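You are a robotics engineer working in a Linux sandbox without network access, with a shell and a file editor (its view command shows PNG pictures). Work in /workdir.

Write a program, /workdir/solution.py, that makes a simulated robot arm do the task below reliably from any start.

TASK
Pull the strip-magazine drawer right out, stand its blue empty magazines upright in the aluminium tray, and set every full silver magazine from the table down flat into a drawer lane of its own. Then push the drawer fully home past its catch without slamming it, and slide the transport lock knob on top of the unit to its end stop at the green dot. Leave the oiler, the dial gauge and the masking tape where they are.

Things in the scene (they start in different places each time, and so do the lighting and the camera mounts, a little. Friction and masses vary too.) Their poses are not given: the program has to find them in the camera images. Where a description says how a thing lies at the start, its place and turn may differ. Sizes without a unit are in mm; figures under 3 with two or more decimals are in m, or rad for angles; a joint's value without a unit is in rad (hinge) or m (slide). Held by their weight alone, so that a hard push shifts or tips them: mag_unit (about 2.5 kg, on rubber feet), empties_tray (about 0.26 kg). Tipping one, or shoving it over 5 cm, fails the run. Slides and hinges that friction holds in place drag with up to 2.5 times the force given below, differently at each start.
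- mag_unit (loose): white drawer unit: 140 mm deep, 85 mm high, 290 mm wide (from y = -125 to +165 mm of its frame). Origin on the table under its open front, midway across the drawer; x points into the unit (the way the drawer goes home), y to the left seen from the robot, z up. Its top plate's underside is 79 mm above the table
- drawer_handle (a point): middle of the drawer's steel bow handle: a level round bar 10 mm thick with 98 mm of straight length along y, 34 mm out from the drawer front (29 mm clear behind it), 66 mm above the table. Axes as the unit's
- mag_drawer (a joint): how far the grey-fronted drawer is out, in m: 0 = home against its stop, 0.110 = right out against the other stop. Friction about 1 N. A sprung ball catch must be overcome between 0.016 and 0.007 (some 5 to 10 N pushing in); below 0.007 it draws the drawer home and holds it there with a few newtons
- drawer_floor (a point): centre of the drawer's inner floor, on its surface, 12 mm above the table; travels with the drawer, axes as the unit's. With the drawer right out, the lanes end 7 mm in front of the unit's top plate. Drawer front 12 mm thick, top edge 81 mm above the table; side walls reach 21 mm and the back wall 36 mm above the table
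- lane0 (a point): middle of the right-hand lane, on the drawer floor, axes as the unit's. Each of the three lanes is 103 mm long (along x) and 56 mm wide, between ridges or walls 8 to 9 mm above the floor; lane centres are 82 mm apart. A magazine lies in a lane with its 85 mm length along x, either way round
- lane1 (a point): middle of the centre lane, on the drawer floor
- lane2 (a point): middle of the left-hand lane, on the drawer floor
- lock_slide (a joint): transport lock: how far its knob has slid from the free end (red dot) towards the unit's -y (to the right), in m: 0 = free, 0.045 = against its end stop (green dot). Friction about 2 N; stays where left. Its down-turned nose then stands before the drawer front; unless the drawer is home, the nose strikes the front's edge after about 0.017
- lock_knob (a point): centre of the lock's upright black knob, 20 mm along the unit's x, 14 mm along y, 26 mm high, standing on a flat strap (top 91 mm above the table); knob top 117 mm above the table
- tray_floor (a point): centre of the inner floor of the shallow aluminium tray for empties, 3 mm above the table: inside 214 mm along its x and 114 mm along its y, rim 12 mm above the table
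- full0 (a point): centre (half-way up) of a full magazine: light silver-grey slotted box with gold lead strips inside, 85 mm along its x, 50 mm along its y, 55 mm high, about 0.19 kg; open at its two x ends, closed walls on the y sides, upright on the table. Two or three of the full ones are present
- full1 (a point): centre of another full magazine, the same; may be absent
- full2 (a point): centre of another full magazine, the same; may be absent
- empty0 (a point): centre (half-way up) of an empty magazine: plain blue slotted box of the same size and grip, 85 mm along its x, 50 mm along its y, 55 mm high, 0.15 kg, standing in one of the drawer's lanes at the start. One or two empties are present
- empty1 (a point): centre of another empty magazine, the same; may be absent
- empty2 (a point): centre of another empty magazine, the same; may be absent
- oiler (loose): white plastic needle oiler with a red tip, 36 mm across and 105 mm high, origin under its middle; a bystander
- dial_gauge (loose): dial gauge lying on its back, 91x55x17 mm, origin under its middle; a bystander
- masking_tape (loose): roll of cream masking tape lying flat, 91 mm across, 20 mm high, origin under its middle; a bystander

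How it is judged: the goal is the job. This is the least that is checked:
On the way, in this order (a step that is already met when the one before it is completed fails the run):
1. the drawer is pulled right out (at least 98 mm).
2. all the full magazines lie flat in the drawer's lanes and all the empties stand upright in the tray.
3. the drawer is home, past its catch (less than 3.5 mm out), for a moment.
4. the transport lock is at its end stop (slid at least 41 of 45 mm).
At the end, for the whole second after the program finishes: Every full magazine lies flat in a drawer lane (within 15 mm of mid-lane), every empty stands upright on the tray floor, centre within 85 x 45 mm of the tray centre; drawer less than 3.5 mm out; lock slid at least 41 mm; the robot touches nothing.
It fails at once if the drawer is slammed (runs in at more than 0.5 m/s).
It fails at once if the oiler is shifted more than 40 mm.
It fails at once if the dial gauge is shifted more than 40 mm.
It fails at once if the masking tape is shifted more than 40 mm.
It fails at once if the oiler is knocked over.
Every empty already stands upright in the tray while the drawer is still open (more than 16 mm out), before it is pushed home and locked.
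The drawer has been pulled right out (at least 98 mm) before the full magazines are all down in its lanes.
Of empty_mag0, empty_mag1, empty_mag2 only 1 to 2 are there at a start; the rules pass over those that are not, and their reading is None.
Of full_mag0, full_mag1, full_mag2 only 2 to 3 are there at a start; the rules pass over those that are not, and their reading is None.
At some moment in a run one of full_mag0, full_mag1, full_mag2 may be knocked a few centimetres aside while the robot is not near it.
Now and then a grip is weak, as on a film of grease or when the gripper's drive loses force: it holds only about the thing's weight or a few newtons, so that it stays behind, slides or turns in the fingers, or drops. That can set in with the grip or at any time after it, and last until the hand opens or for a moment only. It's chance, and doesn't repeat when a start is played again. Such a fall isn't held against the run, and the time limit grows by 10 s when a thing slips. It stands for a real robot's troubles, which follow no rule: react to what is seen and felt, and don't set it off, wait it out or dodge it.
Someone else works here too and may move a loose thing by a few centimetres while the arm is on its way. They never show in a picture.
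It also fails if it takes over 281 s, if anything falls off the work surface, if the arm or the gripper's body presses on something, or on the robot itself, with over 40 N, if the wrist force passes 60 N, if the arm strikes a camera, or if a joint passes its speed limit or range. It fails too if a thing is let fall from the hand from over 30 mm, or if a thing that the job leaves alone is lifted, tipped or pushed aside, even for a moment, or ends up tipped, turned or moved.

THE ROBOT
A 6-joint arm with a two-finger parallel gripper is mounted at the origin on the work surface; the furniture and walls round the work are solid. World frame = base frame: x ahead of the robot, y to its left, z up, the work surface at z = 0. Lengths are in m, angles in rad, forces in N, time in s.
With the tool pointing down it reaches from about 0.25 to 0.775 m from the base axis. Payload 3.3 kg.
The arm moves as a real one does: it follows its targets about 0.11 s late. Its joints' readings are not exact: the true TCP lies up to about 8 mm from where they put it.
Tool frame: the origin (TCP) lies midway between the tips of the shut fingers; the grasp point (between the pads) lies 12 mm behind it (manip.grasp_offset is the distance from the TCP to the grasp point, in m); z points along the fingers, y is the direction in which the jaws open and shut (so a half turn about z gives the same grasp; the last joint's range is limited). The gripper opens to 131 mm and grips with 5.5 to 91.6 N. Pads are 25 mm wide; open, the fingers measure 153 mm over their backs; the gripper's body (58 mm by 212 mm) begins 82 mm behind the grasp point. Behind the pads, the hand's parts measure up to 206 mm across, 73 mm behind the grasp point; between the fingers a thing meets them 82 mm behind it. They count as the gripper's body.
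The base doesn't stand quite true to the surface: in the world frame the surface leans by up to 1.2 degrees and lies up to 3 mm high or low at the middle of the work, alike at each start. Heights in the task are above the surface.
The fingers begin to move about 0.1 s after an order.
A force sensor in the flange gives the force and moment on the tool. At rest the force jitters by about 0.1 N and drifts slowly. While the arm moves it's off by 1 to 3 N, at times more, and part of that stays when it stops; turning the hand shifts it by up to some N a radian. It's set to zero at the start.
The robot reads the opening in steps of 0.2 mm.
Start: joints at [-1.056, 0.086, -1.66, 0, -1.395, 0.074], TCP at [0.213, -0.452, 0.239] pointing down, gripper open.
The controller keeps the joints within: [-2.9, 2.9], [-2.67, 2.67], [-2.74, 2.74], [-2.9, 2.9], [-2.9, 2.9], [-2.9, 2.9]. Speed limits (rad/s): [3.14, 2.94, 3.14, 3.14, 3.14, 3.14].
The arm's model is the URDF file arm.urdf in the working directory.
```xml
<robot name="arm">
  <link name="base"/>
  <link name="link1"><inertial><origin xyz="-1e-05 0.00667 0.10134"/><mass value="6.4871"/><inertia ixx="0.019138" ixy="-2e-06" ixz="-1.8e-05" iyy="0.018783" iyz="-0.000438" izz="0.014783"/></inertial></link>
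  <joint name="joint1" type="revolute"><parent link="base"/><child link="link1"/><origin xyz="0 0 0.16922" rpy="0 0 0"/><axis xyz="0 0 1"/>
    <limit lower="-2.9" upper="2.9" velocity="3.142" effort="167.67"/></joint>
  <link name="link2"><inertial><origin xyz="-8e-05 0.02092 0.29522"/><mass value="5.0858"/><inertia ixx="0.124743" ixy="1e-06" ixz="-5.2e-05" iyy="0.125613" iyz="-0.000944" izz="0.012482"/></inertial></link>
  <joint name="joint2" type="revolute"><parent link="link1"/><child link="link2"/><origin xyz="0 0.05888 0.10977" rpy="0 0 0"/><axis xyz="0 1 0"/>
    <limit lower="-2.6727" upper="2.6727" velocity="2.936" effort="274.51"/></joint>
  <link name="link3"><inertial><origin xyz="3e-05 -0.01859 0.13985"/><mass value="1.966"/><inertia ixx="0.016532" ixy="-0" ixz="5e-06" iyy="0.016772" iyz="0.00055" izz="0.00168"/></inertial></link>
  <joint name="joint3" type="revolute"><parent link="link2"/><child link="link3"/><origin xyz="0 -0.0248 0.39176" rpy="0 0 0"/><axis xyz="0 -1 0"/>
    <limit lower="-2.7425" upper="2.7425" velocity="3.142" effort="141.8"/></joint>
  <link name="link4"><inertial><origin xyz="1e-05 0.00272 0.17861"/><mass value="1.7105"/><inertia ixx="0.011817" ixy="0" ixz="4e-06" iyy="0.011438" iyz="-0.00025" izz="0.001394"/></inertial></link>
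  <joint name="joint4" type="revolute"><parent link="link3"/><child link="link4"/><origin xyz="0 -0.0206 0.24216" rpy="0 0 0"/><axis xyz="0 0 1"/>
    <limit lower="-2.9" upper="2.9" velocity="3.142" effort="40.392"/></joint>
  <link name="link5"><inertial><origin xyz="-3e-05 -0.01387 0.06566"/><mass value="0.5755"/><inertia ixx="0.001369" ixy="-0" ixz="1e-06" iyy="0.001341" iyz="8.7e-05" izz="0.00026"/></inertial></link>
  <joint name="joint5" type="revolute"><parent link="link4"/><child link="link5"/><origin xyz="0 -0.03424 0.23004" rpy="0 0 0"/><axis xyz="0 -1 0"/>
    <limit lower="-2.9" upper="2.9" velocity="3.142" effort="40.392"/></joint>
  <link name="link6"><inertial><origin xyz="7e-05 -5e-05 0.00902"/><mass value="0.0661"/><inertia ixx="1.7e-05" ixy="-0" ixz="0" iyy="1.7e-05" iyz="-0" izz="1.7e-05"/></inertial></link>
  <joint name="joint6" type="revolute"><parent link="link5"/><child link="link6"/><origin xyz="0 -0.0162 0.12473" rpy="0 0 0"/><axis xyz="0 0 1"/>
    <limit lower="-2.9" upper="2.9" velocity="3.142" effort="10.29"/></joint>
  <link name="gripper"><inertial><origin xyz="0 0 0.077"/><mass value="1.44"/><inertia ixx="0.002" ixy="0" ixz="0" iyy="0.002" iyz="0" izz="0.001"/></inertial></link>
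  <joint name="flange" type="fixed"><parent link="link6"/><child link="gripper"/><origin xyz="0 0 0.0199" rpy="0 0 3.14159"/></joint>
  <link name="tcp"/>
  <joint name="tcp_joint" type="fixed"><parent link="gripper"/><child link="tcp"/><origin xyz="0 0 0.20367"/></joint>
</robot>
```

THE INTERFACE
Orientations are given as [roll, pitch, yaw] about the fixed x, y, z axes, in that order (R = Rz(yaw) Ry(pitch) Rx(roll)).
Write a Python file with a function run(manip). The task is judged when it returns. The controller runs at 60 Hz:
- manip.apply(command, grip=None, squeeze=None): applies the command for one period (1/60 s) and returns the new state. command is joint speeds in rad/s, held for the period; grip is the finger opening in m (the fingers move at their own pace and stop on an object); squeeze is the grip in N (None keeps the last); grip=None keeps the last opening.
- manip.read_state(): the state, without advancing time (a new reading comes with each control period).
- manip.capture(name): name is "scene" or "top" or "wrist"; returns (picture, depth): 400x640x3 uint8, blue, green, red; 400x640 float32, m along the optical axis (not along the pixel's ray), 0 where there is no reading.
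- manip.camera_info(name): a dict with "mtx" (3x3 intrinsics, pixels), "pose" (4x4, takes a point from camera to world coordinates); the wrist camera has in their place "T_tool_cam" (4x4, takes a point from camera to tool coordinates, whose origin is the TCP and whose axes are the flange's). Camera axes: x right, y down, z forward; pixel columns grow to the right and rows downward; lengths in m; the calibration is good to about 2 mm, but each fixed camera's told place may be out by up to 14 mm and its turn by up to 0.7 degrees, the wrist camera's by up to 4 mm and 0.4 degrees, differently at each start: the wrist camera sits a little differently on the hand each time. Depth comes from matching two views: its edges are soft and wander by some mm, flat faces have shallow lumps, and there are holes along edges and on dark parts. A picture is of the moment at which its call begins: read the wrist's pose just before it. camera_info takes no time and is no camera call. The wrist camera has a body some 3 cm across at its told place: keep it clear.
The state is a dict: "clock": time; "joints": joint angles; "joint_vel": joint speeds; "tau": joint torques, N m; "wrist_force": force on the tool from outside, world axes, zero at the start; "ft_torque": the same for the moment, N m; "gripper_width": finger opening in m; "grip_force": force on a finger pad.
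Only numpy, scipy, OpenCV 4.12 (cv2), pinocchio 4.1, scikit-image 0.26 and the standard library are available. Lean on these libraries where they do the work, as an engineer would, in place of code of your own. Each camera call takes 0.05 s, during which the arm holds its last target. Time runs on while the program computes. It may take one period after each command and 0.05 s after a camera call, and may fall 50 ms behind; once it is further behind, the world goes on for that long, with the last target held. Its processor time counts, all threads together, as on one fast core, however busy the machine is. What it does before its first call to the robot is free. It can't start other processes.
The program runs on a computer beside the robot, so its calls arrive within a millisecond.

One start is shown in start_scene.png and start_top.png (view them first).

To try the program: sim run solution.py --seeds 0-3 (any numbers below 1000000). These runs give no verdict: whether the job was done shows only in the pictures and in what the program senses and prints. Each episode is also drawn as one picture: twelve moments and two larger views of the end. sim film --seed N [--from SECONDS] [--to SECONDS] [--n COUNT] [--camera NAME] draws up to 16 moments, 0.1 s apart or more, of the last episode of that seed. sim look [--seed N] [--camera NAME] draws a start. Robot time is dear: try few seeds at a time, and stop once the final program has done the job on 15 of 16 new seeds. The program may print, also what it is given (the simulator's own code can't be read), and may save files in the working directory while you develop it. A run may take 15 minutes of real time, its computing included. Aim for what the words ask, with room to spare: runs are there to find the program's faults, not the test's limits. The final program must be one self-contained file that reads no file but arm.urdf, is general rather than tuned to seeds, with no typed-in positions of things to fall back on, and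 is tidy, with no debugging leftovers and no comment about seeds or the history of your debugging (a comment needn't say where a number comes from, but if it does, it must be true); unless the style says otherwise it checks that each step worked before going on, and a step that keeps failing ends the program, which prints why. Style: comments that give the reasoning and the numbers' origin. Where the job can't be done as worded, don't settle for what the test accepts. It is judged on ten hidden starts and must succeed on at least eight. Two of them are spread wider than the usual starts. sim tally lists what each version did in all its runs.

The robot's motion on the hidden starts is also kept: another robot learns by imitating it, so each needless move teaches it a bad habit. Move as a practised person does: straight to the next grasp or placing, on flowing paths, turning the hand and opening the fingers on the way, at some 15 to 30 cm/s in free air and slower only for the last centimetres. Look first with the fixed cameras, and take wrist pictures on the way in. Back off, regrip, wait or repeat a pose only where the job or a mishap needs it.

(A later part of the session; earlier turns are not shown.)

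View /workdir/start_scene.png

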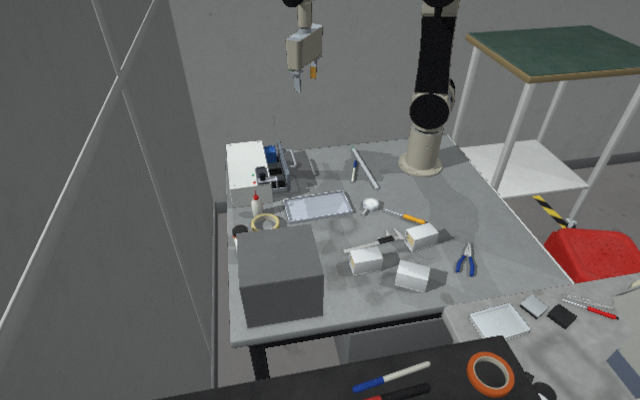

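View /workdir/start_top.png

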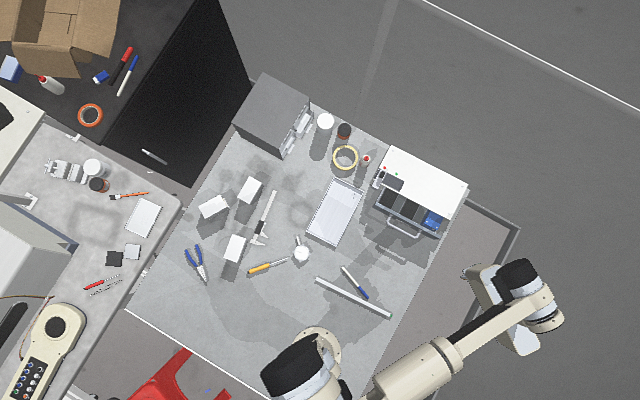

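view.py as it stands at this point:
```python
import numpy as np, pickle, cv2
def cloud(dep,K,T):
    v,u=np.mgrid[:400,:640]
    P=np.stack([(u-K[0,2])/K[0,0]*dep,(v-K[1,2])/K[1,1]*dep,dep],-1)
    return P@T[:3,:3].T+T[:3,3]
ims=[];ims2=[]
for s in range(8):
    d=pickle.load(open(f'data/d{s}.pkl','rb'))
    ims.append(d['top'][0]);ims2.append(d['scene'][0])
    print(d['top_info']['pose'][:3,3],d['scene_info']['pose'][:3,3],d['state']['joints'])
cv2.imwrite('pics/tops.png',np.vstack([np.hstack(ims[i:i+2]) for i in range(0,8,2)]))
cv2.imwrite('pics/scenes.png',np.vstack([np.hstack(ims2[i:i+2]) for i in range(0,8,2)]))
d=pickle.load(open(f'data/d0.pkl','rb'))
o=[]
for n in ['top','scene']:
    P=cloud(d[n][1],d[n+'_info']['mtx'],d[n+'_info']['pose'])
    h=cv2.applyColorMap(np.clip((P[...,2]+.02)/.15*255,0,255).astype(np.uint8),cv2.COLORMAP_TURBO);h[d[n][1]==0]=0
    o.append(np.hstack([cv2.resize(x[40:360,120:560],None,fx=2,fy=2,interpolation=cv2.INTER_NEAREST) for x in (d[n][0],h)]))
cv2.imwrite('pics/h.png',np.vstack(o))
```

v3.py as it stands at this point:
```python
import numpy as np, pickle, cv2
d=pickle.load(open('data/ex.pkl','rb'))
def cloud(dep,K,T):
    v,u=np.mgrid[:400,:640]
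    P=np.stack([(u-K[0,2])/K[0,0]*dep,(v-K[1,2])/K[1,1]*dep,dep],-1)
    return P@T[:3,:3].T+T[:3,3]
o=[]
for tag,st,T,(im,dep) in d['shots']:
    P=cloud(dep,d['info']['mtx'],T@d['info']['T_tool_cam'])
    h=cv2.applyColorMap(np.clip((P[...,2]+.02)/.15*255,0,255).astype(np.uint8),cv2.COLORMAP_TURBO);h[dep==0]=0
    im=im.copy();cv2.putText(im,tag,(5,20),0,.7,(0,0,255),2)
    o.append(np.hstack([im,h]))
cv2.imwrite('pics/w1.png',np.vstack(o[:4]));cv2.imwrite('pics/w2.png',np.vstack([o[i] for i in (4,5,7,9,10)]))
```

```bash
cd /workdir; cat > solution.py <<'E'
"""Exchange the strip magazines in a drawer unit, then shut and lock the drawer.

The fixed cameras give the layout to a centimetre or two. The wrist camera corrects
every goal on the way in, which also cancels the arm's own position error, and the
force sensor ends every move that runs against something.

All poses are 4x4 matrices in the table frame: the base frame, leant so that z is
square to the table. The hand frame is the tool frame turned over about x: its z points
up the fingers and its x towards the wrist camera. Units are m, rad, N and s. Sizes are
from the task sheet unless a comment says otherwise.
"""
from collections import Counter
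from dataclasses import dataclass
from itertools import product

import cv2
import numpy as np
import pinocchio as pin
from scipy.cluster.vq import kmeans2
from scipy.optimize import least_squares
from scipy.spatial.transform import Rotation

cv2.setNumThreads(1)

# Drawer unit, in its own frame.
UNIT_DEPTH, UNIT_RIGHT, UNIT_LEFT, UNIT_TOP = 0.140, -0.125, 0.165, 0.085
DRAWER_TRAVEL, DRAWER_FLOOR, FRONT_TOP = 0.110, 0.012, 0.081
BAR_X, BAR_Z, BAR_THICKNESS = -0.046, 0.066, 0.010  # drawer home: 12 mm front + 34 mm
LANE_X = 0.0515               # drawer home: half a lane's 103 mm behind the front
LANE_YS = (-0.082, 0.0, 0.082)
STRAP_TOP, KNOB_TOP, KNOB_LENGTH, LOCK_TRAVEL = 0.091, 0.117, 0.020, 0.045
KNOB_X, KNOB_FREE_Y = 0.028, 0.143                  # measured in wrist pictures

TRAY_SIZE, TRAY_FLOOR, TRAY_RIM = np.array([0.214, 0.114]), 0.003, 0.012
MAG_SIZE = np.array([0.085, 0.050, 0.055])

# Hand. Heights are above the finger tips.
PAD_WIDTH, FINGER_THICKNESS = 0.025, 0.011
BODY_HALF = np.array([0.029, 0.106])
CARRIER_Z, BODY_Z, FLANGE_Z = 0.085, 0.094, 0.204
GRIP_DEPTH = 0.005   # tips this far below a magazine's centre: 22 mm above its base,
                     # over the ridges, the tray's rim and the tools on the table
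SQUEEZE = 20.0       # ten times a magazine's weight

# Motion.
DT = 1 / 60
RAMP = 0.35          # time taken to speed up or slow down
FAST, LIFT, SLOW, CREEP = 0.28, 0.20, 0.04, 0.012
TURN_RATE = 1.4
CRUISE_Z = 0.135     # tips pass 18 mm over the knob, a held magazine 21 mm over the strap
BUMP_FORCE = 14.0    # far above the 1 to 3 N by which the sensor errs in motion
TIME_LIMIT = 265.0   # leaves time to let go and draw back within the 281 s
MAX_TRIES = 5

FLIP = np.diag([1.0, -1.0, -1.0, 1.0])  # tool frame <-> hand frame


class Retry(Exception):
    """A step went wrong; the job is planned afresh from what is now known."""


class Dropped(Retry):
    """The fingers have shut on nothing."""


class GiveUp(Exception):
    """The job cannot go on."""


# ------------------------------------------------------------------------ geometry

def pose(x=0.0, y=0.0, z=0.0, yaw=0.0, pitch=0.0, roll=0.0):
    T = np.eye(4)
    T[:3, :3] = pin.rpy.rpyToMatrix(float(roll), float(pitch), float(yaw))
    T[:3, 3] = x, y, z
    return T


def wrap(angle):
    return (angle + np.pi) % (2 * np.pi) - np.pi


def yaw_of(T):
    return np.arctan2(T[1, 0], T[0, 0])


def coords(T):
    """(x, y, z, yaw, pitch, roll), the yaw within half a turn of the arm's direction,
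    which is where the last joint has its range."""
    roll, pitch, yaw = pin.rpy.matrixToRpy(T[:3, :3].copy())
    bearing = np.arctan2(T[1, 3], T[0, 3])
    return np.array([*T[:3, 3], bearing + wrap(yaw - bearing), pitch, roll])


def to_table(T, points):
    return np.asarray(points) @ T[:3, :3].T + T[:3, 3]


def to_local(T, points):
    return (np.asarray(points) - T[:3, 3]) @ T[:3, :3]


def distance(A, B):
    return np.linalg.norm(A[:2, 3] - B[:2, 3])


def fit_plane(points, bands):
    """z = a x + b y + c, refitted to the points within each narrowing band."""
    A = np.column_stack([points[:, :2], np.ones(len(points))]).astype(float)
    plane = np.array([0.0, 0.0, np.median(points[:, 2])])
    for band in bands:
        near = np.abs(points[:, 2] - A @ plane) < band
        plane = np.linalg.lstsq(A[near], points[near, 2], rcond=None)[0]
    return plane


def normal_of(plane):
    normal = np.array([-plane[0], -plane[1], 1.0])
    return normal / np.linalg.norm(normal)


def lean_to(normal):
    """The shortest rotation that takes z to the normal."""
    return Rotation.align_vectors([normal], [[0.0, 0.0, 1.0]])[0].as_matrix()


def largest_blob(mask):
    count, labels, stats, _ = cv2.connectedComponentsWithStats(mask.astype(np.uint8))
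    return labels == 1 + np.argmax(stats[1:, cv2.CC_STAT_AREA]) if count > 1 else mask


def bounding_rectangle(xy):
    """Centre, length, width and direction of the length."""
    centre, (a, b), angle = cv2.minAreaRect((xy * 1000).astype(np.float32))
    return (np.array(centre) / 1000, max(a, b) / 1000, min(a, b) / 1000,
            np.radians(angle) + (np.pi / 2 if b > a else 0.0))


def rectangle_gap(xy, centre, half):
    """Distance of points from an upright rectangle, negative inside it."""
    d = np.abs(xy - centre) - half
    return np.linalg.norm(np.maximum(d, 0), axis=-1) + np.minimum(d.max(axis=-1), 0)


# ---------------------------------------------------------------------- perception

class View:
    """One picture as a grid of points, with heights above the table seen in it."""

    def __init__(self, picture, depth, mtx, camera, stride=1):
        self.picture, self.mtx, self.camera, self.stride = picture, mtx, camera, stride
        self.colour = picture[::stride, ::stride]
        depth = cv2.medianBlur(depth, 3)[::stride, ::stride]  # fills one-pixel holes
        self.depth = np.where(depth > 0, depth, np.float32(np.nan))
        rows, columns = (np.arange(0, n, stride, dtype=np.float32) for n in picture.shape[:2])
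        rays = cv2.merge([self.depth * np.float32((columns - mtx[0, 2]) / mtx[0, 0]),
                          self.depth * np.float32((rows - mtx[1, 2]) / mtx[1, 1])[:, None],
                          self.depth])
        self.xyz = cv2.transform(rays, camera[:3])
        # The table is the commonest height within the cameras' error of zero.
        sample = self.xyz[::4, ::4].reshape(-1, 3)
        sample = sample[np.abs(sample[:, 2]) < 0.035]
        self.plane = np.zeros(3)
        if len(sample) > 100:
            self.plane = fit_plane(sample, (0.010, 0.006, 0.004, 0.003))
        self.height = self.xyz[..., 2] - self.ground(self.xyz).astype(np.float32)

    def ground(self, points):
        return points[..., 0] * self.plane[0] + points[..., 1] * self.plane[1] + self.plane[2]

    def on_ground(self, xy, yaw):
        return pose(*xy, self.ground(np.asarray(xy)), yaw)

    def points(self, low, high, frame=None):
        """Points between two heights, as x and y in the frame, and height."""
        mask = (self.height > low) & (self.height < high)
        points = self.xyz[mask] if frame is None else to_local(frame, self.xyz[mask])
        return np.column_stack([points[:, :2], self.height[mask]])

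    def sample(self, xy, level):
        """Height and colour along the rays through a grid of places at a given height."""
        points = np.dstack([xy, self.ground(xy) + level]).astype(np.float32)
        pixels = cv2.transform(points, self.mtx @ np.linalg.inv(self.camera)[:3])
        pixels = pixels[..., :2] / pixels[..., 2:]
        height = cv2.remap(self.height, pixels / self.stride, None, cv2.INTER_NEAREST,
                           borderValue=np.nan)
        return height, cv2.remap(self.picture, pixels, None, cv2.INTER_LINEAR).astype(np.float32)


def is_blue(colours):
    blue, _, red = np.moveaxis(colours.astype(np.float32), -1, 0)
    return blue > 1.5 * red + 8


def table_outline(view):
    """Convex outline of the table: the benches beside it stand at other heights."""
    level = cv2.morphologyEx((np.abs(view.height) < 0.008).astype(np.uint8),
                             cv2.MORPH_OPEN, np.ones((5, 5)))
    return cv2.convexHull(view.xyz[largest_blob(level)][:, :2].copy())


def inside(outline, xy):
    """How far a place lies inside an outline."""
    return cv2.pointPolygonTest(outline, (float(xy[0]), float(xy[1])), True)


def find_unit(view):
    """Rough pose of the unit from its top plate; its front faces the robot."""
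    level = (np.abs(view.height - UNIT_TOP - 0.003) < 0.013).astype(np.uint8)
    level = cv2.morphologyEx(level, cv2.MORPH_CLOSE, np.ones((3, 3)))
    # Nine pixels are some 30 mm: this drops the drawer's front and the lock's strap.
    level = cv2.morphologyEx(level, cv2.MORPH_OPEN,
                             cv2.getStructuringElement(cv2.MORPH_ELLIPSE, (9, 9)))
    count, labels = cv2.connectedComponents(level)
    for label in range(1, count):
        centre, length, width, angle = bounding_rectangle(view.xyz[labels == label][:, :2])
        if abs(length - (UNIT_LEFT - UNIT_RIGHT)) < 0.03 and abs(width - UNIT_DEPTH) < 0.03:
            yaw = angle + np.pi / 2
            if centre @ [np.cos(yaw), np.sin(yaw)] < 0:
                yaw += np.pi
            return (view.on_ground(centre, yaw)
                    @ pose(-UNIT_DEPTH / 2, -(UNIT_LEFT + UNIT_RIGHT) / 2))
    return None


def plate_edges(view, unit, reach):
    """Points on the top plate's edges, their outward normals (both in the unit's frame)
    and how far out each edge really lies. Depth says which step is the plate's; the
    sharper colour edge beside it says exactly where."""
    across = np.arange(UNIT_RIGHT + 0.012, 0.115, 0.005)  # stops short of the strap
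    along = np.arange(0.012, UNIT_DEPTH - 0.01, 0.003)
    edges = np.array([(0.0, y, -1, 0) for y in across] + [(UNIT_DEPTH, y, 1, 0) for y in across]
                     + [(x, UNIT_RIGHT, 0, -1) for x in along]
                     + [(x, UNIT_LEFT, 0, 1) for x in along if x > 0.05])  # behind the lock
    places, normals = edges[:, :2], edges[:, 2:]
    step, span = 0.0005, 12
    offsets = np.arange(-reach, reach, step)
    lines = places[:, None] + offsets[:, None] * normals[:, None]
    height, colour = view.sample(lines @ unit[:2, :2].T + unit[:2, 3], UNIT_TOP)
    on, below = np.abs(height - UNIT_TOP - 0.001) < 0.005, height < UNIT_TOP - 0.004
    fall = np.argmax(np.cumsum(on.astype(int) - below, axis=1), axis=1)
    row = np.arange(len(edges))[:, None]
    window = np.clip(fall[:, None] + np.arange(-span, span + 1), 1, len(offsets) - 2)
    seen = ((on[row, window[:, :span]].mean(axis=1) > 0.7)
            & (below[row, window[:, span:]].mean(axis=1) > 0.5)
            & (fall > span) & (fall < len(offsets) - span))
    # Soft depth falls early, so the colour edge is sought 1.5 mm in to 4 mm out.
    window = window[:, span - 3:span + 9]
    brightness = np.log(colour.sum(axis=2) + 30)
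    contrast = np.abs(brightness[row, window + 1] - brightness[row, window - 1])
    weight = np.maximum(contrast - 0.6 * contrast.max(axis=1, keepdims=True), 0) + 1e-9
    found = (offsets[window] * weight).sum(axis=1) / weight.sum(axis=1)
    return places[seen], normals[seen], found[seen]


def refine_unit(view, unit):
    """The unit's pose from a wrist picture, or None if too little of it shows."""
    for reach in (0.055, 0.015):  # first wide enough for a unit that has been moved
        places, normals, found = plate_edges(view, unit, reach)
        if min(np.count_nonzero(normals[:, 0]), np.count_nonzero(normals[:, 1])) < 8:
            return None
        # Unknowns: shift, turn, and the depth's scale error about the camera's foot.
        turn = places[:, 0] * normals[:, 1] - places[:, 1] * normals[:, 0]
        spread = ((places - to_local(unit, view.camera[:3, 3])[:2]) * normals).sum(axis=1)
        A = np.vstack([np.column_stack([normals, turn, spread]), [0, 0, 0, 0.3]])
        b = np.append(found, 0.0)
        x, y, yaw, _ = least_squares(lambda u: A @ u - b, np.linalg.lstsq(A, b, rcond=None)[0],
                                     lambda u: A, loss="soft_l1", f_scale=0.0005,
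                                     max_nfev=12).x
        unit = unit @ pose(x, y, 0, yaw)
    return view.on_ground(unit[:2, 3], yaw_of(unit))


def find_drawer(view, unit):
    """How far the drawer is out, from its front and, if it shows, the handle's bar."""
    x, y, _ = view.points(FRONT_TOP - 0.007, FRONT_TOP + 0.004, unit).T
    x = x[(np.abs(y) < 0.11) & (x < -0.006) & (x > -0.15)]
    if len(x) < 25:
        return None
    out = -np.percentile(x[np.abs(x - np.median(x)) < 0.012], 85)  # the inner face
    x, y, _ = view.points(BAR_Z - 0.002, BAR_Z + 0.009, unit).T
    x = x[(np.abs(y) < 0.04) & (np.abs(x - BAR_X + out) < 0.016)]
    return BAR_X - np.median(x) if len(x) > 40 else out


def find_knob(view, unit):
    """The knob's place in the unit's frame, from its top."""
    xy = view.points(KNOB_TOP - 0.006, KNOB_TOP + 0.005, unit)[:, :2]
    xy = xy[rectangle_gap(xy, [KNOB_X, KNOB_FREE_Y - LOCK_TRAVEL / 2], [0.018, 0.038]) < 0]
    return np.percentile(xy, [8, 92], axis=0).mean(axis=0) if len(xy) > 25 else None


def find_tray(view, centre, reach, yaws):
    """Pose of the tray: the outline that best follows both a low ridge and a colour edge."""
    cell = 0.003
    axis = np.arange(-reach - 0.14, reach + 0.14, cell)
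    height, colour = view.sample(np.dstack(np.meshgrid(axis, axis)) + centre, TRAY_RIM - 0.003)
    # Anything taller than the rim, or off the table, is no evidence either way.
    usable = cv2.erode((np.abs(height - 0.004) < 0.014).astype(np.uint8), np.ones((3, 3)))
    height = np.where(usable, height, np.float32(0.002))
    ridge = cv2.GaussianBlur(height, (0, 0), 0.8) - cv2.GaussianBlur(height, (0, 0), 4)
    edge = cv2.morphologyEx(np.log(colour.sum(axis=2) + 30), cv2.MORPH_GRADIENT, np.ones((3, 3)))
    edge = np.minimum(edge / 0.12, 1)
    evidence = usable * (np.clip(ridge / 0.002, -1, 1.5)
                         + 0.7 * (edge - cv2.GaussianBlur(edge, (0, 0), 4)))
    half = int(0.13 / cell)
    corners = np.array([(1, 1), (1, -1), (-1, -1), (-1, 1)]) * (TRAY_SIZE / 2 + 0.0015) / cell
    best = (0.0, None)
    for yaw in yaws:
        outline = np.zeros((2 * half + 1,) * 2, np.uint8)
        polygon = np.round(16 * (corners @ pose(yaw=yaw)[:2, :2].T + half)).astype(np.int32)
        cv2.polylines(outline, [polygon], True, 255, 1, cv2.LINE_AA, shift=4)
        match = cv2.matchTemplate(evidence.astype(np.float32),
                                  outline / np.float32(outline.sum()), cv2.TM_CCORR)
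        _, score, _, (column, row) = cv2.minMaxLoc(match)
        if score > best[0]:
            best = (score, view.on_ground(centre + axis[[column + half, row + half]], yaw))
    return best[1] if best[0] > 0.25 else None


@dataclass(eq=False)
class Magazine:
    pose: np.ndarray  # of its centre
    empty: bool

    @property
    def up(self):
        """Its most nearly vertical axis: 2 standing, 1 on its side, 0 on end."""
        return int(np.argmax(np.abs(self.pose[2, :3])))

    @property
    def top(self):
        return self.pose[2, 3] + np.abs(self.pose[2, :3]) @ MAG_SIZE / 2

    def outline(self):
        """Points round its uppermost face."""
        grid = np.array(list(product(np.linspace(-0.5, 0.5, 9), repeat=2)))
        rim = grid[np.abs(grid).max(axis=1) == 0.5]
        side = 0.5 * np.sign(self.pose[2, self.up])
        return to_table(self.pose, np.insert(rim, self.up, side, axis=1) * MAG_SIZE)


@dataclass(eq=False)
class Face:
    """A flat upward patch: x along its length, z along its normal."""
    pose: np.ndarray
    length: float
    width: float
    height: float
    blue: bool

    def fits(self, up):
        length, width = sorted(np.delete(MAG_SIZE, up), reverse=True)
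        return -0.012 < self.length - length < 0.012 and -0.011 < self.width - width < 0.011

    def magazine(self, up):
        """The magazine that has this face on top, with its axis `up` along the normal."""
        turn = (pose(pitch=-np.pi / 2), pose(roll=np.pi / 2), pose())[up]
        return Magazine(self.pose @ pose(z=-MAG_SIZE[up] / 2) @ turn, self.blue)


def find_faces(view, unit, ceiling):
    """Flat patches no bigger than a magazine, up to a height."""
    smooth = cv2.GaussianBlur(view.xyz, (5, 5), 1.2)
    normals = np.cross(cv2.Sobel(smooth, -1, 1, 0), cv2.Sobel(smooth, -1, 0, 1))
    x, y, z = cv2.split(normals)
    flat = (z * z > 1.2 * (x * x + y * y)) & (view.height > 0.035) & (view.height < ceiling)
    flat = cv2.morphologyEx(flat.astype(np.uint8), cv2.MORPH_OPEN, np.ones((3, 3)))
    count, labels, stats, _ = cv2.connectedComponentsWithStats(flat, connectivity=4)
    faces = []
    for label in range(1, count):
        left, top, columns, rows, size = stats[label]
        if size < 60:
            continue
        crop = np.s_[max(top - 4, 0):top + rows + 4, max(left - 4, 0):left + columns + 4]
        core, xyz = labels[crop] == label, view.xyz[crop]
        pixel = np.median(view.depth[crop][core]) * view.stride / view.mtx[0, 0]
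        if size * pixel ** 2 > 3.5 * MAG_SIZE[0] * MAG_SIZE[1]:
            continue
        # The slope test wears the edges away: grow the patch back within its own plane.
        plane = fit_plane(xyz[core], (1.0, 0.005))
        off_plane = np.abs(xyz[..., 2] - xyz[..., :2] @ plane[:2] - plane[2])
        patch = (cv2.dilate(core.astype(np.uint8), np.ones((7, 7))) > 0) & (off_plane < 2.5 * pixel)
        frame = pose(*xyz[core].mean(axis=0))
        frame[:3, :3] = lean_to(normal_of(plane))
        xy, blue = to_local(frame, xyz[patch])[:, :2], is_blue(view.colour[crop][patch])
        # Magazines that touch make one patch, which is cut up by its area.
        parts = max(1, round(len(xy) * pixel ** 2 / (0.95 * MAG_SIZE[0] * MAG_SIZE[1])))
        part_of = np.zeros(len(xy), int)
        if parts > 1:
            centre, length, _, angle = bounding_rectangle(xy)
            starts = centre + np.outer(np.linspace(-0.3, 0.3, parts) * length,
                                       [np.cos(angle), np.sin(angle)])
            part_of = kmeans2(xy, starts, minit="matrix")[1]
        for part in np.unique(part_of):
            mine = part_of == part
            centre, length, width, angle = bounding_rectangle(xy[mine])
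            T = frame @ pose(*centre, 0, angle)
            height = T[2, 3] - view.ground(T[:3, 3])
            x, y, _ = to_local(unit, T[:3, 3])
            on_plate = 0 < x < UNIT_DEPTH and UNIT_RIGHT < y < UNIT_LEFT and height < 0.1
            if not on_plate:
                faces.append(Face(T, length + 2 * pixel, width + 2 * pixel, height,
                                  blue[mine].mean() > 0.5))
    return faces


def find_held(view, hand, expected, width):
    """The magazine's pose in the hand. The pads leave it free only to slide and turn in
    the hand's xz plane, so its outline in a slice between them is fitted."""
    points = to_local(hand, view.xyz[::2, ::2][view.depth[::2, ::2] < 0.25])
    points = points[(np.abs(points[:, 1]) < width / 2 - 0.007) & (points[:, 2] < 0.07)]
    jaw = int(np.argmax(np.abs(expected[1, :3])))
    half = np.delete(MAG_SIZE, jaw) / 2

    def moved(u):
        return pose(u[0], 0, u[1]) @ pose(*expected[:3, 3], pitch=u[2]) @ pose(
            *-expected[:3, 3]) @ expected

    def gaps(u):
        return rectangle_gap(np.delete(to_local(moved(u), points), jaw, axis=1), 0, half)

    points = points[gaps(np.zeros(3)) < 0.04]
    if len(points) < 40:
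        return expected
    fit = least_squares(lambda u: np.append(gaps(u), 0.02 * u * [1, 1, 0.03]), np.zeros(3),
                        x_scale=[1, 1, 20], loss="soft_l1", f_scale=0.001, max_nfev=15)
    return moved(fit.x)


def hand_clearance(hand, opening, obstacles, camera):
    """Least sideways gap between the hand and whatever stands as high as each of its parts."""
    finger = np.array([PAD_WIDTH, FINGER_THICKNESS]) / 2
    jaw = opening / 2 + finger[1]
    parts = [((0, side * jaw, z), finger) for side in (-1, 1) for z in (0.0, 0.03, 0.06)]
    parts += [((0, 0, CARRIER_Z), np.array([BODY_HALF[0], opening / 2 + 0.038]))]
    parts += [((0, 0, z), BODY_HALF) for z in np.linspace(BODY_Z, FLANGE_Z, 4)]
    parts += [(camera - [0, 0, 0.02], np.array([0.02, 0.02]))]
    level = pose(*hand[:2, 3], 0, yaw_of(hand))
    points, tilted = to_local(level, obstacles), np.linalg.inv(level) @ hand
    least = 0.05
    for place, half in parts:
        centre = to_table(tilted, place)
        high = points[points[:, 2] > centre[2] - np.abs(tilted[2, :2]) @ half - 0.004]
        if len(high):
            least = min(least, rectangle_gap(high[:, :2], centre[:2], half).min())
    return least


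# -------------------------------------------------------------------------- motion

@dataclass
class Glide:
    """A straight move in the hand's six coordinates that eases in and out. Glides add
    up, so one begun while another slows down rounds the corner between them."""
    start: float
    rate: np.ndarray
    drive: float  # when it starts to slow down
    ramp: float

    def travelled(self, now):
        def eased(t):
            u = min(max(t / self.ramp, 0.0), 1.0)
            return self.ramp * (u ** 3 - u ** 4 / 2) + max(t - self.ramp, 0.0)
        return self.rate * (eased(now - self.start) - eased(now - self.start - self.drive))


class Arm:
    """Steers the hand along summed glides, watching the wrist force and the grip."""

    def __init__(self, manip, model, table):
        self.manip, self.model, self.table = manip, model, table
        self.data, self.tcp = model.createData(), model.getFrameId("tcp")
        self.state = manip.read_state()
        self.target = np.array(self.state["joints"])
        self.base, self.glides, self.now = coords(self.hand()), [], 0.0
        self.opening = self.state["gripper_width"]
        self.held_width = None
        self.forces = [np.zeros(3)]
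        self.hurry = 0

    def tool(self, joints):
        pin.framesForwardKinematics(self.model, self.data, joints)
        return self.data.oMf[self.tcp].homogeneous

    def hand(self):
        """Where the joints' readings put the hand."""
        return np.linalg.inv(self.table) @ self.tool(np.array(self.state["joints"])) @ FLIP

    @property
    def at(self):
        return self.base + sum(g.travelled(self.now) for g in self.glides)

    @property
    def goal(self):
        return self.base + sum(g.rate * g.drive for g in self.glides)

    @property
    def width(self):
        return self.state["gripper_width"]

    def force(self, ticks=2):
        return np.mean(self.forces[-ticks:], axis=0)

    def to_go(self):
        """Sideways distance left, a turn counting as the sweep of the hand's ends."""
        left = self.goal - self.at
        return np.linalg.norm(left[:2]) + 0.1 * np.linalg.norm(left[3:])

    def slowing(self):
        return all(self.now >= g.start + g.drive - DT / 2 for g in self.glides)

    def glide(self, delta, speed):
        full = max(np.linalg.norm(delta[:3]) / speed, np.linalg.norm(delta[3:]) / TURN_RATE)
        if full > 1e-4:
            ramp = min(RAMP, max(np.sqrt(full * RAMP), 0.15))  # short moves ramp for less
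            drive = max(full, ramp)
            self.glides.append(Glide(self.now, np.asarray(delta) / drive, drive, ramp))

    def shift(self, vector, speed):
        self.glide(np.append(vector, np.zeros(3)), speed)

    def across(self, goal, speed=FAST):
        """Head for the goal's place and turn, leaving the height alone."""
        self.glide((goal - self.goal) * [1, 1, 0, 1, 1, 1], speed)

    def to_height(self, z, speed=LIFT):
        self.shift([0, 0, z - self.goal[2]], speed)

    def brake(self):
        for g in self.glides:
            g.drive = min(g.drive, self.now - g.start)

    def halt(self):
        """Stop where the hand really is: its target runs 0.11 s ahead, into the obstacle."""
        self.base, self.glides = coords(self.hand()), []

    def tick(self):
        self.now += DT * (1.5 if self.hurry else 1.0)
        self.hurry = max(self.hurry - 1, 0)
        for g in [g for g in self.glides if self.now >= g.start + g.drive + g.ramp]:
            self.base = self.base + g.rate * g.drive
        self.glides = [g for g in self.glides if self.now < g.start + g.drive + g.ramp]
        wanted, joints = self.table @ pose(*self.at) @ FLIP, self.target.copy()
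        for _ in range(2):
            T = self.tool(joints)
            error = np.append(wanted[:3, 3] - T[:3, 3], pin.log3(wanted[:3, :3] @ T[:3, :3].T))
            J = pin.computeFrameJacobian(self.model, self.data, joints, self.tcp,
                                         pin.LOCAL_WORLD_ALIGNED)
            joints += J.T @ np.linalg.solve(J @ J.T + 1e-5 * np.eye(6), error)
        joints = np.clip(joints, self.model.lowerPositionLimit + 0.02,
                         self.model.upperPositionLimit - 0.02)
        speeds = (joints - self.target) / DT
        speeds /= max(1.0, np.max(np.abs(speeds) / (0.8 * self.model.velocityLimit)))
        self.state = self.manip.apply(speeds, grip=self.opening, squeeze=SQUEEZE)
        self.target += speeds * DT
        self.forces = self.forces[-29:] + [np.array(self.state["wrist_force"])]
        if self.held_width and self.width < self.held_width - 0.008:
            self.held_width = None
            self.brake()
            raise Dropped("the magazine slipped out of the fingers")

    def until(self, done=lambda: False):
        """Move through free air until done, or to the end of the glides."""
        while self.glides and not done():
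            self.tick()
            if np.linalg.norm(self.force() - self.forces[0]) > BUMP_FORCE:
                self.halt()
                self.pause(0.5)
                raise Retry("the hand ran into something")

    def pause(self, seconds):
        for _ in range(round(seconds / DT)):
            self.tick()

    def feel(self, direction, legs, limit):
        """Go along a direction in legs of (length, speed, force). Stop, and return True,
        on meeting more resistance than the leg's force."""
        zero = self.force(8)
        for index, (length, speed, force) in enumerate(legs):
            self.shift(direction * max(length, 0.0), speed)
            while self.glides and (index == len(legs) - 1 or not self.slowing()):
                self.tick()
                if (zero - self.force()) @ direction > force:
                    self.halt()
                    return True
        return False

    def grip(self, opening):
        """Move the fingers and wait until they have got there or stopped on something."""
        self.opening, self.held_width = opening, None
        widths = []
        while len(widths) < 90:
            self.tick()
            widths.append(self.width)
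            if abs(self.width - opening) < 0.002:
                break
            if len(widths) > 14 and np.ptp(widths[-4:]) < 0.0003:
                break
        return self.width

    def capture(self, name):
        """A picture and the hand's pose in it. The target stands still for the three
        periods that this takes, so a moving hand makes up half before and half after."""
        if self.glides:
            self.hurry = 3
            self.pause(3 * DT)
            self.hurry = 3
        self.state = self.manip.read_state()
        return self.hand(), self.manip.capture(name)


# ------------------------------------------------------------------------- the job

class Job:
    def __init__(self, manip, model):
        self.manip = manip
        shots = {name: manip.capture(name) for name in ("top", "scene")}
        # Each fixed camera is turned by its own error, so their mean gives the lean.
        normals = [normal_of(View(*shots[name], manip.camera_info(name)["mtx"],
                                  manip.camera_info(name)["pose"], 2).plane) for name in shots]
        table = np.eye(4)
        table[:3, :3] = lean_to(np.mean(normals, axis=0))
        self.arm = Arm(manip, model, table)
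        self.wrist_mtx = manip.camera_info("wrist")["mtx"]
        self.mount = self.calibrate_wrist_camera()
        # Set the top camera level and at its true height above the table.
        self.top_mtx = manip.camera_info("top")["mtx"]
        self.top_camera = np.linalg.inv(table) @ manip.camera_info("top")["pose"]
        view = View(*shots["top"], self.top_mtx, self.top_camera, 2)
        self.top_camera[:3, :3] = lean_to(normal_of(view.plane)).T @ self.top_camera[:3, :3]
        self.top_camera[2, 3] -= view.ground(self.top_camera[:3, 3])
        self.survey(View(*shots["top"], self.top_mtx, self.top_camera))
        self.registered = False
        self.load = None    # the magazine in the hand
        self.held = None    # and its pose there
        self.lost = None
        self.locked = False

    # ---- looking

    def calibrate_wrist_camera(self):
        """The camera's pose on the hand, shifted until it sees the pads where they are:
        its told place may be out by more than a lane's 3 mm of play."""
        mount = FLIP @ self.manip.camera_info("wrist")["T_tool_cam"]
        view = View(*self.manip.capture("wrist"), self.wrist_mtx, mount)
        x, y, z = view.xyz[view.depth < 0.2].T
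        jaw, on_finger = self.arm.width / 2, (z > 0.012) & (z < 0.042)
        pads = [y[on_finger & (np.abs(x) < 0.007) & (np.abs(y - side * jaw) < 0.006)]
                for side in (-1, 1)]
        flanks = x[on_finger & (np.abs(x) < 0.03) & (np.abs(np.abs(y) - jaw - 0.007) < 0.002)]
        if min(len(flanks), *map(len, pads)) < 20:
            return mount
        return pose(PAD_WIDTH / 2 - np.median(flanks),
                    -np.mean([np.median(pad) for pad in pads])) @ mount

    def survey(self, view):
        """The layout at the start, from the top camera."""
        self.outline = table_outline(view)
        self.unit = find_unit(view)
        if self.unit is None:
            raise GiveUp("the drawer unit is not in sight")
        self.out = find_drawer(view, self.unit) or 0.0
        self.knob = np.array([KNOB_X, KNOB_FREE_Y])
        low, high = self.outline[:, 0].min(axis=0), self.outline[:, 0].max(axis=0)
        self.tray = find_tray(view, (low + high) / 2, np.max(high - low) / 2 - 0.1,
                              np.radians(np.arange(-90, 90, 4)))
        if self.tray is None:
            raise GiveUp("the tray is not in sight")
        self.magazines = [face.magazine(2) for face in find_faces(view, self.unit, 0.07)
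                          if face.fits(2) and not face.blue
                          and abs(face.height - MAG_SIZE[2]) < 0.007
                          and inside(self.outline, face.pose[:2, 3]) > -0.01]
        if not self.magazines:
            raise GiveUp("no full magazine is in sight")
        for lane in range(len(LANE_YS)):
            patch = np.dstack(np.meshgrid(np.linspace(-self.out, -0.005, 8),
                                          LANE_YS[lane] + np.linspace(-0.015, 0.015, 8)))
            _, colour = view.sample(patch @ self.unit[:2, :2].T + self.unit[:2, 3],
                                    DRAWER_FLOOR + MAG_SIZE[2])
            if is_blue(colour).mean() > 0.25:
                self.magazines.append(Magazine(self.lane_pose(lane), True))
        # Everything else that stands up from the table, less the soft flanks of edges.
        steady = cv2.morphologyEx(view.height, cv2.MORPH_GRADIENT, np.ones((3, 3))) < 0.03
        points = view.xyz[steady & (view.height > 0.018) & (view.height < 0.3)]
        points = points[np.linalg.norm(points[:, :2], axis=1) > 0.2]  # not the robot's base
        keep = rectangle_gap(to_local(self.unit, points)[:, :2], [0, 0.02], [0.16, 0.16]) > 0
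        for magazine in self.magazines:
            keep &= rectangle_gap(to_local(magazine.pose, points)[:, :2], 0, MAG_SIZE[:2] / 2) > 0.015
        self.clutter = points[keep]

    def register(self, unit):
        """Shift all that the top camera saw onto the wrist camera's first sight of the unit."""
        shift = pose(*(unit[:2, 3] - self.unit[:2, 3]))
        self.top_camera, self.tray = shift @ self.top_camera, shift @ self.tray
        self.clutter = to_table(shift, self.clutter)
        self.outline += shift[:2, 3].astype(np.float32)
        for magazine in self.magazines:
            if not self.in_drawer(magazine):
                magazine.pose = shift @ magazine.pose
        self.registered = True

    def look(self):
        """A wrist picture; it also tells how a magazine now sits in the hand."""
        hand, shot = self.arm.capture("wrist")
        view = View(*shot, self.wrist_mtx, hand @ self.mount, 2)
        if self.load:
            self.held = find_held(view, hand, self.held, self.arm.width)
        return view

    def move_drawer(self, unit, out):
        """Note a new place of the unit or the drawer; its contents go with it."""
        move = unit @ pose(self.out - out) @ np.linalg.inv(self.unit)
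        for magazine in filter(self.in_drawer, self.magazines):
            magazine.pose = move @ magazine.pose
        self.unit, self.out = unit, out

    def see_unit(self, view):
        unit = refine_unit(view, self.unit)
        if unit is None:
            return False
        if not self.registered:
            self.register(unit)
        out = None if self.load else find_drawer(view, unit)
        self.move_drawer(unit, self.out if out is None else out)
        return True

    def see_magazines(self, view):
        """Update the magazines that show in a picture, and return them. Nearest pairs are
        matched first, so that one that has been moved cannot take its neighbour's face."""
        faces = find_faces(view, self.unit, self.arm.hand()[2, 3] - 0.012)
        pairs = [(distance(m.pose, f.pose), m, f) for m in self.magazines for f in faces
                 if m is not self.load and m is not self.lost
                 and f.fits(m.up) and f.blue == m.empty]
        seen = []
        for gap, magazine, face in sorted(pairs, key=lambda pair: pair[0]):
            reach = 0.03 if self.in_drawer(magazine) else 0.08
            if gap < reach and magazine not in seen and face in faces:
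                magazine.pose = face.magazine(magazine.up).pose
                seen.append(magazine)
                faces.remove(face)
        self.spare_faces = faces
        return seen

    # ---- what is where

    def lane_pose(self, lane):
        return self.unit @ pose(LANE_X - self.out, LANE_YS[lane], DRAWER_FLOOR + MAG_SIZE[2] / 2)

    def in_drawer(self, magazine):
        x, y, z = to_local(self.unit, magazine.pose[:3, 3])
        return abs(x - LANE_X + self.out) < 0.05 and abs(y) < 0.12 and z < 0.09

    def is_placed(self, magazine):
        if magazine.up != 2 or abs(magazine.pose[2, 2]) < np.cos(np.radians(4)):
            return False
        if magazine.empty:
            x, y, z = to_local(self.tray, magazine.pose[:3, 3])
            return abs(x) < 0.08 and abs(y) < 0.04 and z < TRAY_FLOOR + MAG_SIZE[2] / 2 + 0.005
        return any(np.all(np.abs(to_local(self.lane_pose(lane), magazine.pose[:3, 3]))
                          < [0.014, 0.007, 0.005]) for lane in range(len(LANE_YS)))

    def free_lanes(self, magazine):
        taken = [to_local(self.unit, m.pose[:3, 3])[1] for m in self.magazines
                 if m is not magazine and self.in_drawer(m)]
        return [lane for lane, y in enumerate(LANE_YS) if all(abs(y - t) > 0.07 for t in taken)]

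    def obstacles(self, near, but):
        """Points on top of everything round a place, but for one magazine."""
        plate = [(x, y, UNIT_TOP) for x in np.linspace(0, UNIT_DEPTH, 15)
                 for y in np.linspace(UNIT_RIGHT, UNIT_LEFT, 30)]
        front = [(-self.out - x, y, FRONT_TOP) for x in (0, 0.012) for y in np.linspace(-0.12, 0.12, 25)]
        points = np.vstack([self.clutter, to_table(self.unit, plate + front + [(*self.knob, KNOB_TOP)])]
                           + [m.outline() for m in self.magazines if m is not but])
        return points[np.linalg.norm(points[:, :2] - near[:2, 3], axis=1) < 0.2]

    # ---- getting there

    def detour(self, start, end):
        """A corner on the way, if the straight line passes close by something that reaches
        up to a carried magazine."""
        tall = np.vstack([self.clutter[self.clutter[:, 2] > STRAP_TOP],
                          to_table(self.unit, [(*self.knob, KNOB_TOP)])])[:, :2]
        if not self.load:
            tall = self.clutter[self.clutter[:, 2] > KNOB_TOP][:, :2]
        line = end[:2] - start[:2]
        length = np.linalg.norm(line)
        if length < 0.15 or not len(tall):
            return None
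        along = (tall - start[:2]) @ line / length ** 2
        inward = np.array([-line[1], line[0]]) / length
        inward *= -np.sign(inward @ start[:2])
        # Half a magazine's diagonal is 49 mm; 25 mm more covers the top camera's error.
        intrusion = 0.074 + (tall - start[:2]) @ inward
        intrusion[(along < 0.1) | (along > 0.9) | (intrusion > 0.15)] = 0
        worst = np.argmax(intrusion)
        if intrusion[worst] < 0.005:
            return None
        corner = start + along[worst] * (end - start)
        corner[:2] += inward * intrusion[worst]
        return corner

    def approach(self, goal, aim, gate, clear, opening=None, midway=None):
        """Arch over to a goal for the hand and start down to `gate` above it. The hand sets
        off sideways once it is above `clear`. aim(view) gives the goal afresh, or None; it
        is asked on coming near and again on the way down. Returns the final goal."""
        arm, goal = self.arm, coords(goal)
        arm.to_height(max(CRUISE_Z, goal[2] + gate + 0.01, arm.goal[2]))
        arm.until(lambda: arm.at[2] > clear or arm.slowing())
        if midway:
            midway()
        corner = self.detour(arm.goal, goal)
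        if corner is not None:
            arm.across(corner)
            arm.until(arm.slowing)
        arm.across(goal)
        arm.until(lambda: arm.at[2] > STRAP_TOP + 0.02)
        if opening:
            arm.opening = opening
        arm.until(lambda: arm.to_go() < 0.06)
        fresh = aim(self.look())
        if fresh is not None:
            goal = coords(fresh)
            arm.across(goal)
        for _ in range(4):
            arm.until(lambda: arm.to_go() < 0.012)
            arm.to_height(goal[2] + gate)
            arm.until(arm.slowing)
            fresh = aim(self.look())
            if fresh is None:
                raise Retry("the goal is not in the wrist camera's sight")
            goal = coords(fresh)
            arm.across(goal)
            if arm.to_go() < 0.006:
                return goal
        raise Retry("the goal keeps moving")

    def take_hold(self, goal, thickness):
        """Down the last stretch, and shut the fingers on something of a known thickness."""
        arm = self.arm
        arm.until(lambda: arm.to_go() < 0.003 and abs(arm.width - arm.opening) < 0.003)
        arm.to_height(goal[2], 0.11)
        arm.until()
        opening = arm.opening
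        width = arm.grip(0.0)
        if abs(width - thickness) > 0.003:
            arm.grip(opening)
            raise Retry(f"the fingers shut to {width * 1000:.0f} mm, not {thickness * 1000:.0f}")
        return opening

    # ---- drawer and lock

    def handle_pose(self, turn):
        return self.unit @ pose(BAR_X - self.out, 0, BAR_Z - self.manip.grasp_offset, turn)

    def take_handle(self, turn, midway=None):
        # Open 30 mm, the inner finger has 10 mm to spare on either side in the 29 mm gap.
        goal = self.approach(self.handle_pose(turn),
                             lambda view: self.handle_pose(turn) if self.see_unit(view) else None,
                             gate=0.045, clear=0.10, opening=0.030, midway=midway)
        return self.take_hold(goal, BAR_THICKNESS)

    def open_drawer(self):
        arm = self.arm
        turn = min((-np.pi / 2, np.pi / 2), key=lambda t: abs(yaw_of(self.unit) + t - arm.goal[3]))
        opening = self.take_handle(turn)
        start, outwards = arm.hand()[:3, 3], -self.unit[:3, 0]
        # The catch may take 10 N; at the stop 6 N is above any friction, and far too
        # little to drag the unit.
        arm.feel(outwards, [(DRAWER_TRAVEL - self.out - 0.008, 0.12, 16.0), (0.016, CREEP, 6.0)], 0)
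        self.move_drawer(self.unit, min(self.out + (arm.hand()[:3, 3] - start) @ outwards,
                                        DRAWER_TRAVEL))
        arm.grip(opening)
        self.expect_open()

    def expect_open(self):
        if self.out < DRAWER_TRAVEL - 0.005:
            raise Retry(f"the drawer is only {self.out * 1000:.0f} mm out")

    def check_lanes(self):
        """Before shutting: every full magazine must be seen lying in its lane."""
        view = self.look()
        self.see_unit(view)
        self.see_magazines(view)
        if not all(map(self.is_placed, self.magazines)):
            raise Retry("a magazine is not properly in its place")

    def close_drawer(self):
        """Push by the handle, so that the drawer cannot run away behind the catch."""
        opening = self.take_handle(np.pi / 2, self.check_lanes)  # camera towards the lock
        # Slowly through the catch (16 to 7 mm), which then draws in the last millimetre.
        blocked = self.arm.feel(self.unit[:3, 0], [(self.out - 0.022, 0.12, 12.0),
                                                   (min(self.out, 0.022) - 0.001, SLOW, 18.0)], 0)
        self.arm.pause(0.1)
        self.move_drawer(self.unit, BAR_X - to_local(self.unit, self.arm.hand()[:3, 3])[0])
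        self.arm.grip(opening)
        if blocked and self.out > 0.005:
            raise Retry(f"the drawer jams {self.out * 1000:.0f} mm out")

    def aim_at_knob(self, view):
        if self.see_unit(view) and self.out > 0.005:
            raise Retry(f"the drawer is still {self.out * 1000:.0f} mm out")
        knob = find_knob(view, self.unit)
        if knob is None:
            return None
        self.knob = knob
        return self.knob_pose()

    def knob_pose(self):
        return self.unit @ pose(*self.knob, STRAP_TOP + 0.008, np.pi / 2)

    def lock(self):
        arm = self.arm
        goal = self.approach(self.knob_pose(), self.aim_at_knob, gate=0.034, clear=0.10, opening=0.042)
        opening = self.take_hold(goal, KNOB_LENGTH)
        end = KNOB_FREE_Y - LOCK_TRAVEL
        # The slide drags with up to 5 N, so 9 N means its stop.
        arm.feel(-self.unit[:3, 1], [(self.knob[1] - end - 0.006, 0.07, 14.0), (0.011, CREEP, 9.0)], 0)
        arm.grip(opening)
        arm.to_height(CRUISE_Z + 0.025)
        arm.until()
        if self.aim_at_knob(self.look()) is None or self.knob[1] > end + 0.003:
            raise Retry("the lock is not at its end stop")
        self.locked = True

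    # ---- magazines

    def plan_grasp(self, magazine):
        """The plainest grasp that has room: (cost, hand in the magazine's frame, opening).
        Beside something tall the hand leans back or grips off centre."""
        obstacles = self.obstacles(magazine.pose, magazine)
        options = []
        for flip, lean, along, opening in product((0, np.pi), (0, 0.25, 0.45), (0, -0.015, 0.015),
                                                  (0.074, 0.066, 0.060)):
            grasp = pose(yaw=flip) @ pose(along, 0, -GRIP_DEPTH, pitch=-lean)
            turn = abs(wrap(yaw_of(magazine.pose @ grasp) - yaw_of(self.unit)))
            options.append((0.5 * turn + 2 * lean + 30 * abs(along) + 20 * (0.074 - opening),
                            grasp, opening))
        best = (np.inf,)
        for cost, grasp, opening in sorted(options, key=lambda option: option[0]):
            if cost >= best[0]:
                break
            hand = magazine.pose @ grasp
            if abs(wrap(yaw_of(hand) - np.arctan2(hand[1, 3], hand[0, 3]))) < 2.7:
                gap = hand_clearance(hand, opening, obstacles, self.mount[:3, 3])
                cost += 400 * max(0.008 - gap, 0)
                if cost < best[0]:
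                    best = (cost, grasp, opening)
        return best

    def pick(self, magazine):
        arm = self.arm
        _, grasp, opening = self.plan_grasp(magazine)

        def aim(view):
            if self.in_drawer(magazine) and self.see_unit(view):
                self.expect_open()
            if magazine not in self.see_magazines(view):
                return None
            _, grasp, arm.opening = self.plan_grasp(magazine)
            return magazine.pose @ grasp

        goal = self.approach(magazine.pose @ grasp, aim, gate=0.05, clear=self.clear_height(),
                             opening=opening)
        self.take_hold(goal, MAG_SIZE[1])
        # The pads have pulled it square and to the middle.
        x, _, z = to_local(arm.hand(), magazine.pose[:3, 3])
        normal = magazine.pose[:3, 2] @ arm.hand()[:3, :3]
        self.held = pose(x, 0, z, pitch=np.arctan2(normal[0], normal[2]))
        self.load, arm.held_width = magazine, arm.width

    def clear_height(self):
        """Height of the tips from which the hand may set off sideways."""
        near_unit = distance(self.arm.hand(), self.unit) < 0.22
        return (0.085 if near_unit else 0.06) + (0.022 if self.load else 0.0)

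    def hand_for(self, place):
        """Where the hand must be to stand the held magazine on a place."""
        return place @ np.linalg.inv(self.held)

    def set_down(self, goal, place):
        """Lower the magazine until it stands, and let go; False if it stops short."""
        arm = self.arm
        arm.until(lambda: arm.to_go() < 0.003)
        # Slow from above the ridges and the rim (9 mm), then creep into touch.
        drop = arm.goal[2] - goal[2]
        arm.to_height(goal[2] + 0.016)
        arm.until(arm.slowing)
        touched = arm.feel(np.array([0, 0, -1.0]), [(0.013, SLOW, 6.0), (0.010, CREEP, 3.5)], 0)
        short = arm.hand()[2, 3] - goal[2]
        if touched and short > 0.005:
            return False
        magazine, self.load = self.load, None
        magazine.pose = place
        arm.grip(arm.width + 0.016)
        return True

    def tray_slot(self, magazine):
        """A place along the tray's middle: the far half first, if two must share it."""
        if np.cos(yaw_of(self.tray) - yaw_of(self.unit)) < 0:
            self.tray = self.tray @ pose(yaw=np.pi)
        others = [m for m in self.magazines if m.empty and m is not magazine]
        there = [to_local(self.tray, m.pose[:3, 3])[0] for m in others
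                 if distance(m.pose, self.tray) < 0.13]
        x = -np.copysign(0.052, there[0]) if there else 0.052 if others else 0.0
        return self.tray @ pose(x, 0, TRAY_FLOOR + MAG_SIZE[2] / 2)

    def put_in_tray(self, magazine):
        def aim(view):
            tray = find_tray(view, self.tray[:2, 3], 0.06,
                             yaw_of(self.tray) + np.radians(np.arange(-14, 15, 2)))
            if tray is None:
                return None
            self.tray = tray
            self.see_magazines(view)
            return self.hand_for(self.tray_slot(magazine))

        for _ in range(3):
            goal = self.approach(self.hand_for(self.tray_slot(magazine)), aim, gate=0.065,
                                 clear=self.clear_height())
            if self.set_down(goal, self.tray_slot(magazine)):
                return
        raise Retry("the empty magazine will not go down in the tray")

    def put_in_lane(self, magazine):
        lane = min(self.free_lanes(magazine), key=lambda k: distance(self.lane_pose(k), magazine.pose))
        # Should it land on a ridge, it is tried a lane's play to either side.
        for nudge in (0.0, 0.0025, -0.0025):
            def aim(view):
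                if not self.see_unit(view):
                    return None
                return self.hand_for(self.lane_pose(lane) @ pose(y=nudge))

            goal = self.approach(self.hand_for(self.lane_pose(lane)), aim, gate=0.085,
                                 clear=self.clear_height())
            if self.set_down(goal, self.lane_pose(lane)):
                return
        raise Retry("the full magazine will not go down in its lane")

    def deliver(self):
        (self.put_in_tray if self.load.empty else self.put_in_lane)(self.load)

    def recover(self):
        """Find the magazine that has slipped out, below where the hand was."""
        arm = self.arm
        arm.opening = 0.09
        arm.to_height(0.19)
        arm.until()
        arm.pause(0.2)
        self.see_magazines(self.look())
        for face in sorted(self.spare_faces, key=lambda f: distance(f.pose, arm.hand())):
            if face.blue == self.lost.empty and face.fits(2):
                self.lost.pose, self.lost = face.magazine(2).pose, None
                return
        raise Retry("the magazine that slipped is not in sight")

    # ---- what next

    def next_step(self):
        """The step that the present state calls for, and the magazine it is about."""
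        if self.lost:
            return self.recover, None
        if self.load:
            return self.deliver, None
        waiting = [m for m in self.magazines if not self.is_placed(m)]
        if not waiting:
            return (self.close_drawer if self.out > 0.005 else self.lock), None
        if self.out < DRAWER_TRAVEL - 0.005:
            return self.open_drawer, None
        # Nearest first makes the hand alternate: an empty out, a full one back.
        hand = self.arm.hand()
        ready = [m for m in waiting if m.empty or self.free_lanes(m)] or waiting
        at_drawer = distance(hand, self.lane_pose(1)) < 0.15
        return self.pick, min(ready, key=lambda m: (m.empty != at_drawer, self.plan_grasp(m)[0]
                                                    + 5 * distance(hand, m.pose)))

    def work(self):
        failures = Counter()
        while not self.locked:
            if self.arm.state["clock"] > TIME_LIMIT:
                raise GiveUp("time has run out")
            step, magazine = self.next_step()
            try:
                step(magazine) if magazine else step()
            except Retry as trouble:
                print(f"{self.arm.state['clock']:.1f} s: {trouble}")
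                self.arm.brake()
                if isinstance(trouble, Dropped):
                    self.lost, self.load = self.load, None
                failures[step.__name__] += 1
                if failures[step.__name__] >= MAX_TRIES:
                    raise GiveUp(f"{step.__name__} keeps failing: {trouble}") from trouble


def run(manip):
    model = pin.buildModelFromUrdf("arm.urdf")
    try:
        Job(manip, model).work()
        print("Done: magazines exchanged, drawer home and locked.")
    except GiveUp as reason:
        print(f"Stopped: {reason}.")
E
cat > off1.py <<'E'
import numpy as np, pickle, time, cv2, solution as S
np.set_printoptions(precision=4,suppress=True,linewidth=150)
class M:
    grasp_offset=.0115
    def __init__(s,d): s.d=d
    def capture(s,n): return s.d[n]
    def camera_info(s,n): return s.d[n+'_info']
    def read_state(s): return s.d['state']
model=S.pin.buildModelFromUrdf('arm.urdf')
ims=[]
def draw(im,K,C,T,half,col):
    p=S.to_table(T,[(half[0]*a,half[1]*b,half[2]) for a,b in((1,1),(1,-1),(-1,-1),(-1,1))])
    p=S.to_local(C,p)@K.T;cv2.polylines(im,[np.round((p[:,:2]/p[:,2:]+.5)*2).astype(np.int32)],True,col,1)
for s in range(8):
    d=pickle.load(open(f'data/d{s}.pkl','rb'));t=time.time()
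    j=S.Job(M(d),model);print(s,round(time.time()-t,2),S.coords(j.unit)[:4],round(j.out,4),S.coords(j.tray)[:4],len(j.clutter),j.mount[:3,3])
    for m in j.magazines:
        t=time.time();g=j.plan_grasp(m);print('    ',m.empty,S.coords(m.pose),round(g[0],2),S.coords(g[1]),g[2],round(time.time()-t,3))
    im=cv2.resize(d['top'][0],None,fx=2,fy=2)
    for m in j.magazines: draw(im,j.top_mtx,j.top_camera,m.pose,S.MAG_SIZE/2,(0,0,255))
    draw(im,j.top_mtx,j.top_camera,j.tray,[.107,.057,.012],(0,150,0));draw(im,j.top_mtx,j.top_camera,j.unit@S.pose(.07,.02),[.07,.145,.085],(255,0,255))
    ims.append(im[200:560,300:980])
    if s==0: j0=j
cv2.imwrite('pics/o.png',np.vstack([np.hstack(ims[i:i+2]) for i in range(0,8,2)]))
d=pickle.load(open('data/ex.pkl','rb'));j=j0
for tag,st,T,shot in d['shots']:
    hand=np.linalg.inv(j.arm.table)@T@S.FLIP;t=time.time()
    v=S.View(*shot,j.wrist_mtx,hand@j.mount,2);t1=time.time();u=S.refine_unit(v,j.unit);t2=time.time()
    print(tag,v.plane,None if u is None else (S.coords(u)[:4],S.find_drawer(v,u),S.find_knob(v,u)))
    t3=time.time();fs=S.find_faces(v,j.unit,hand[2,3]-.012);t4=time.time()
    tr=S.find_tray(v,j.tray[:2,3],.06,S.yaw_of(j.tray)+np.radians(np.arange(-14,15,2)));t5=time.time()
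    print('   tray',None if tr is None else S.coords(tr)[:4],np.array([t1-t,t2-t1,t4-t3,t5-t4]))
    for f in fs:
        if f.fits(2):print('   ',S.coords(f.pose),round(f.length,4),round(f.width,4),round(f.height,4),f.blue)
E
python3 off1.py
```

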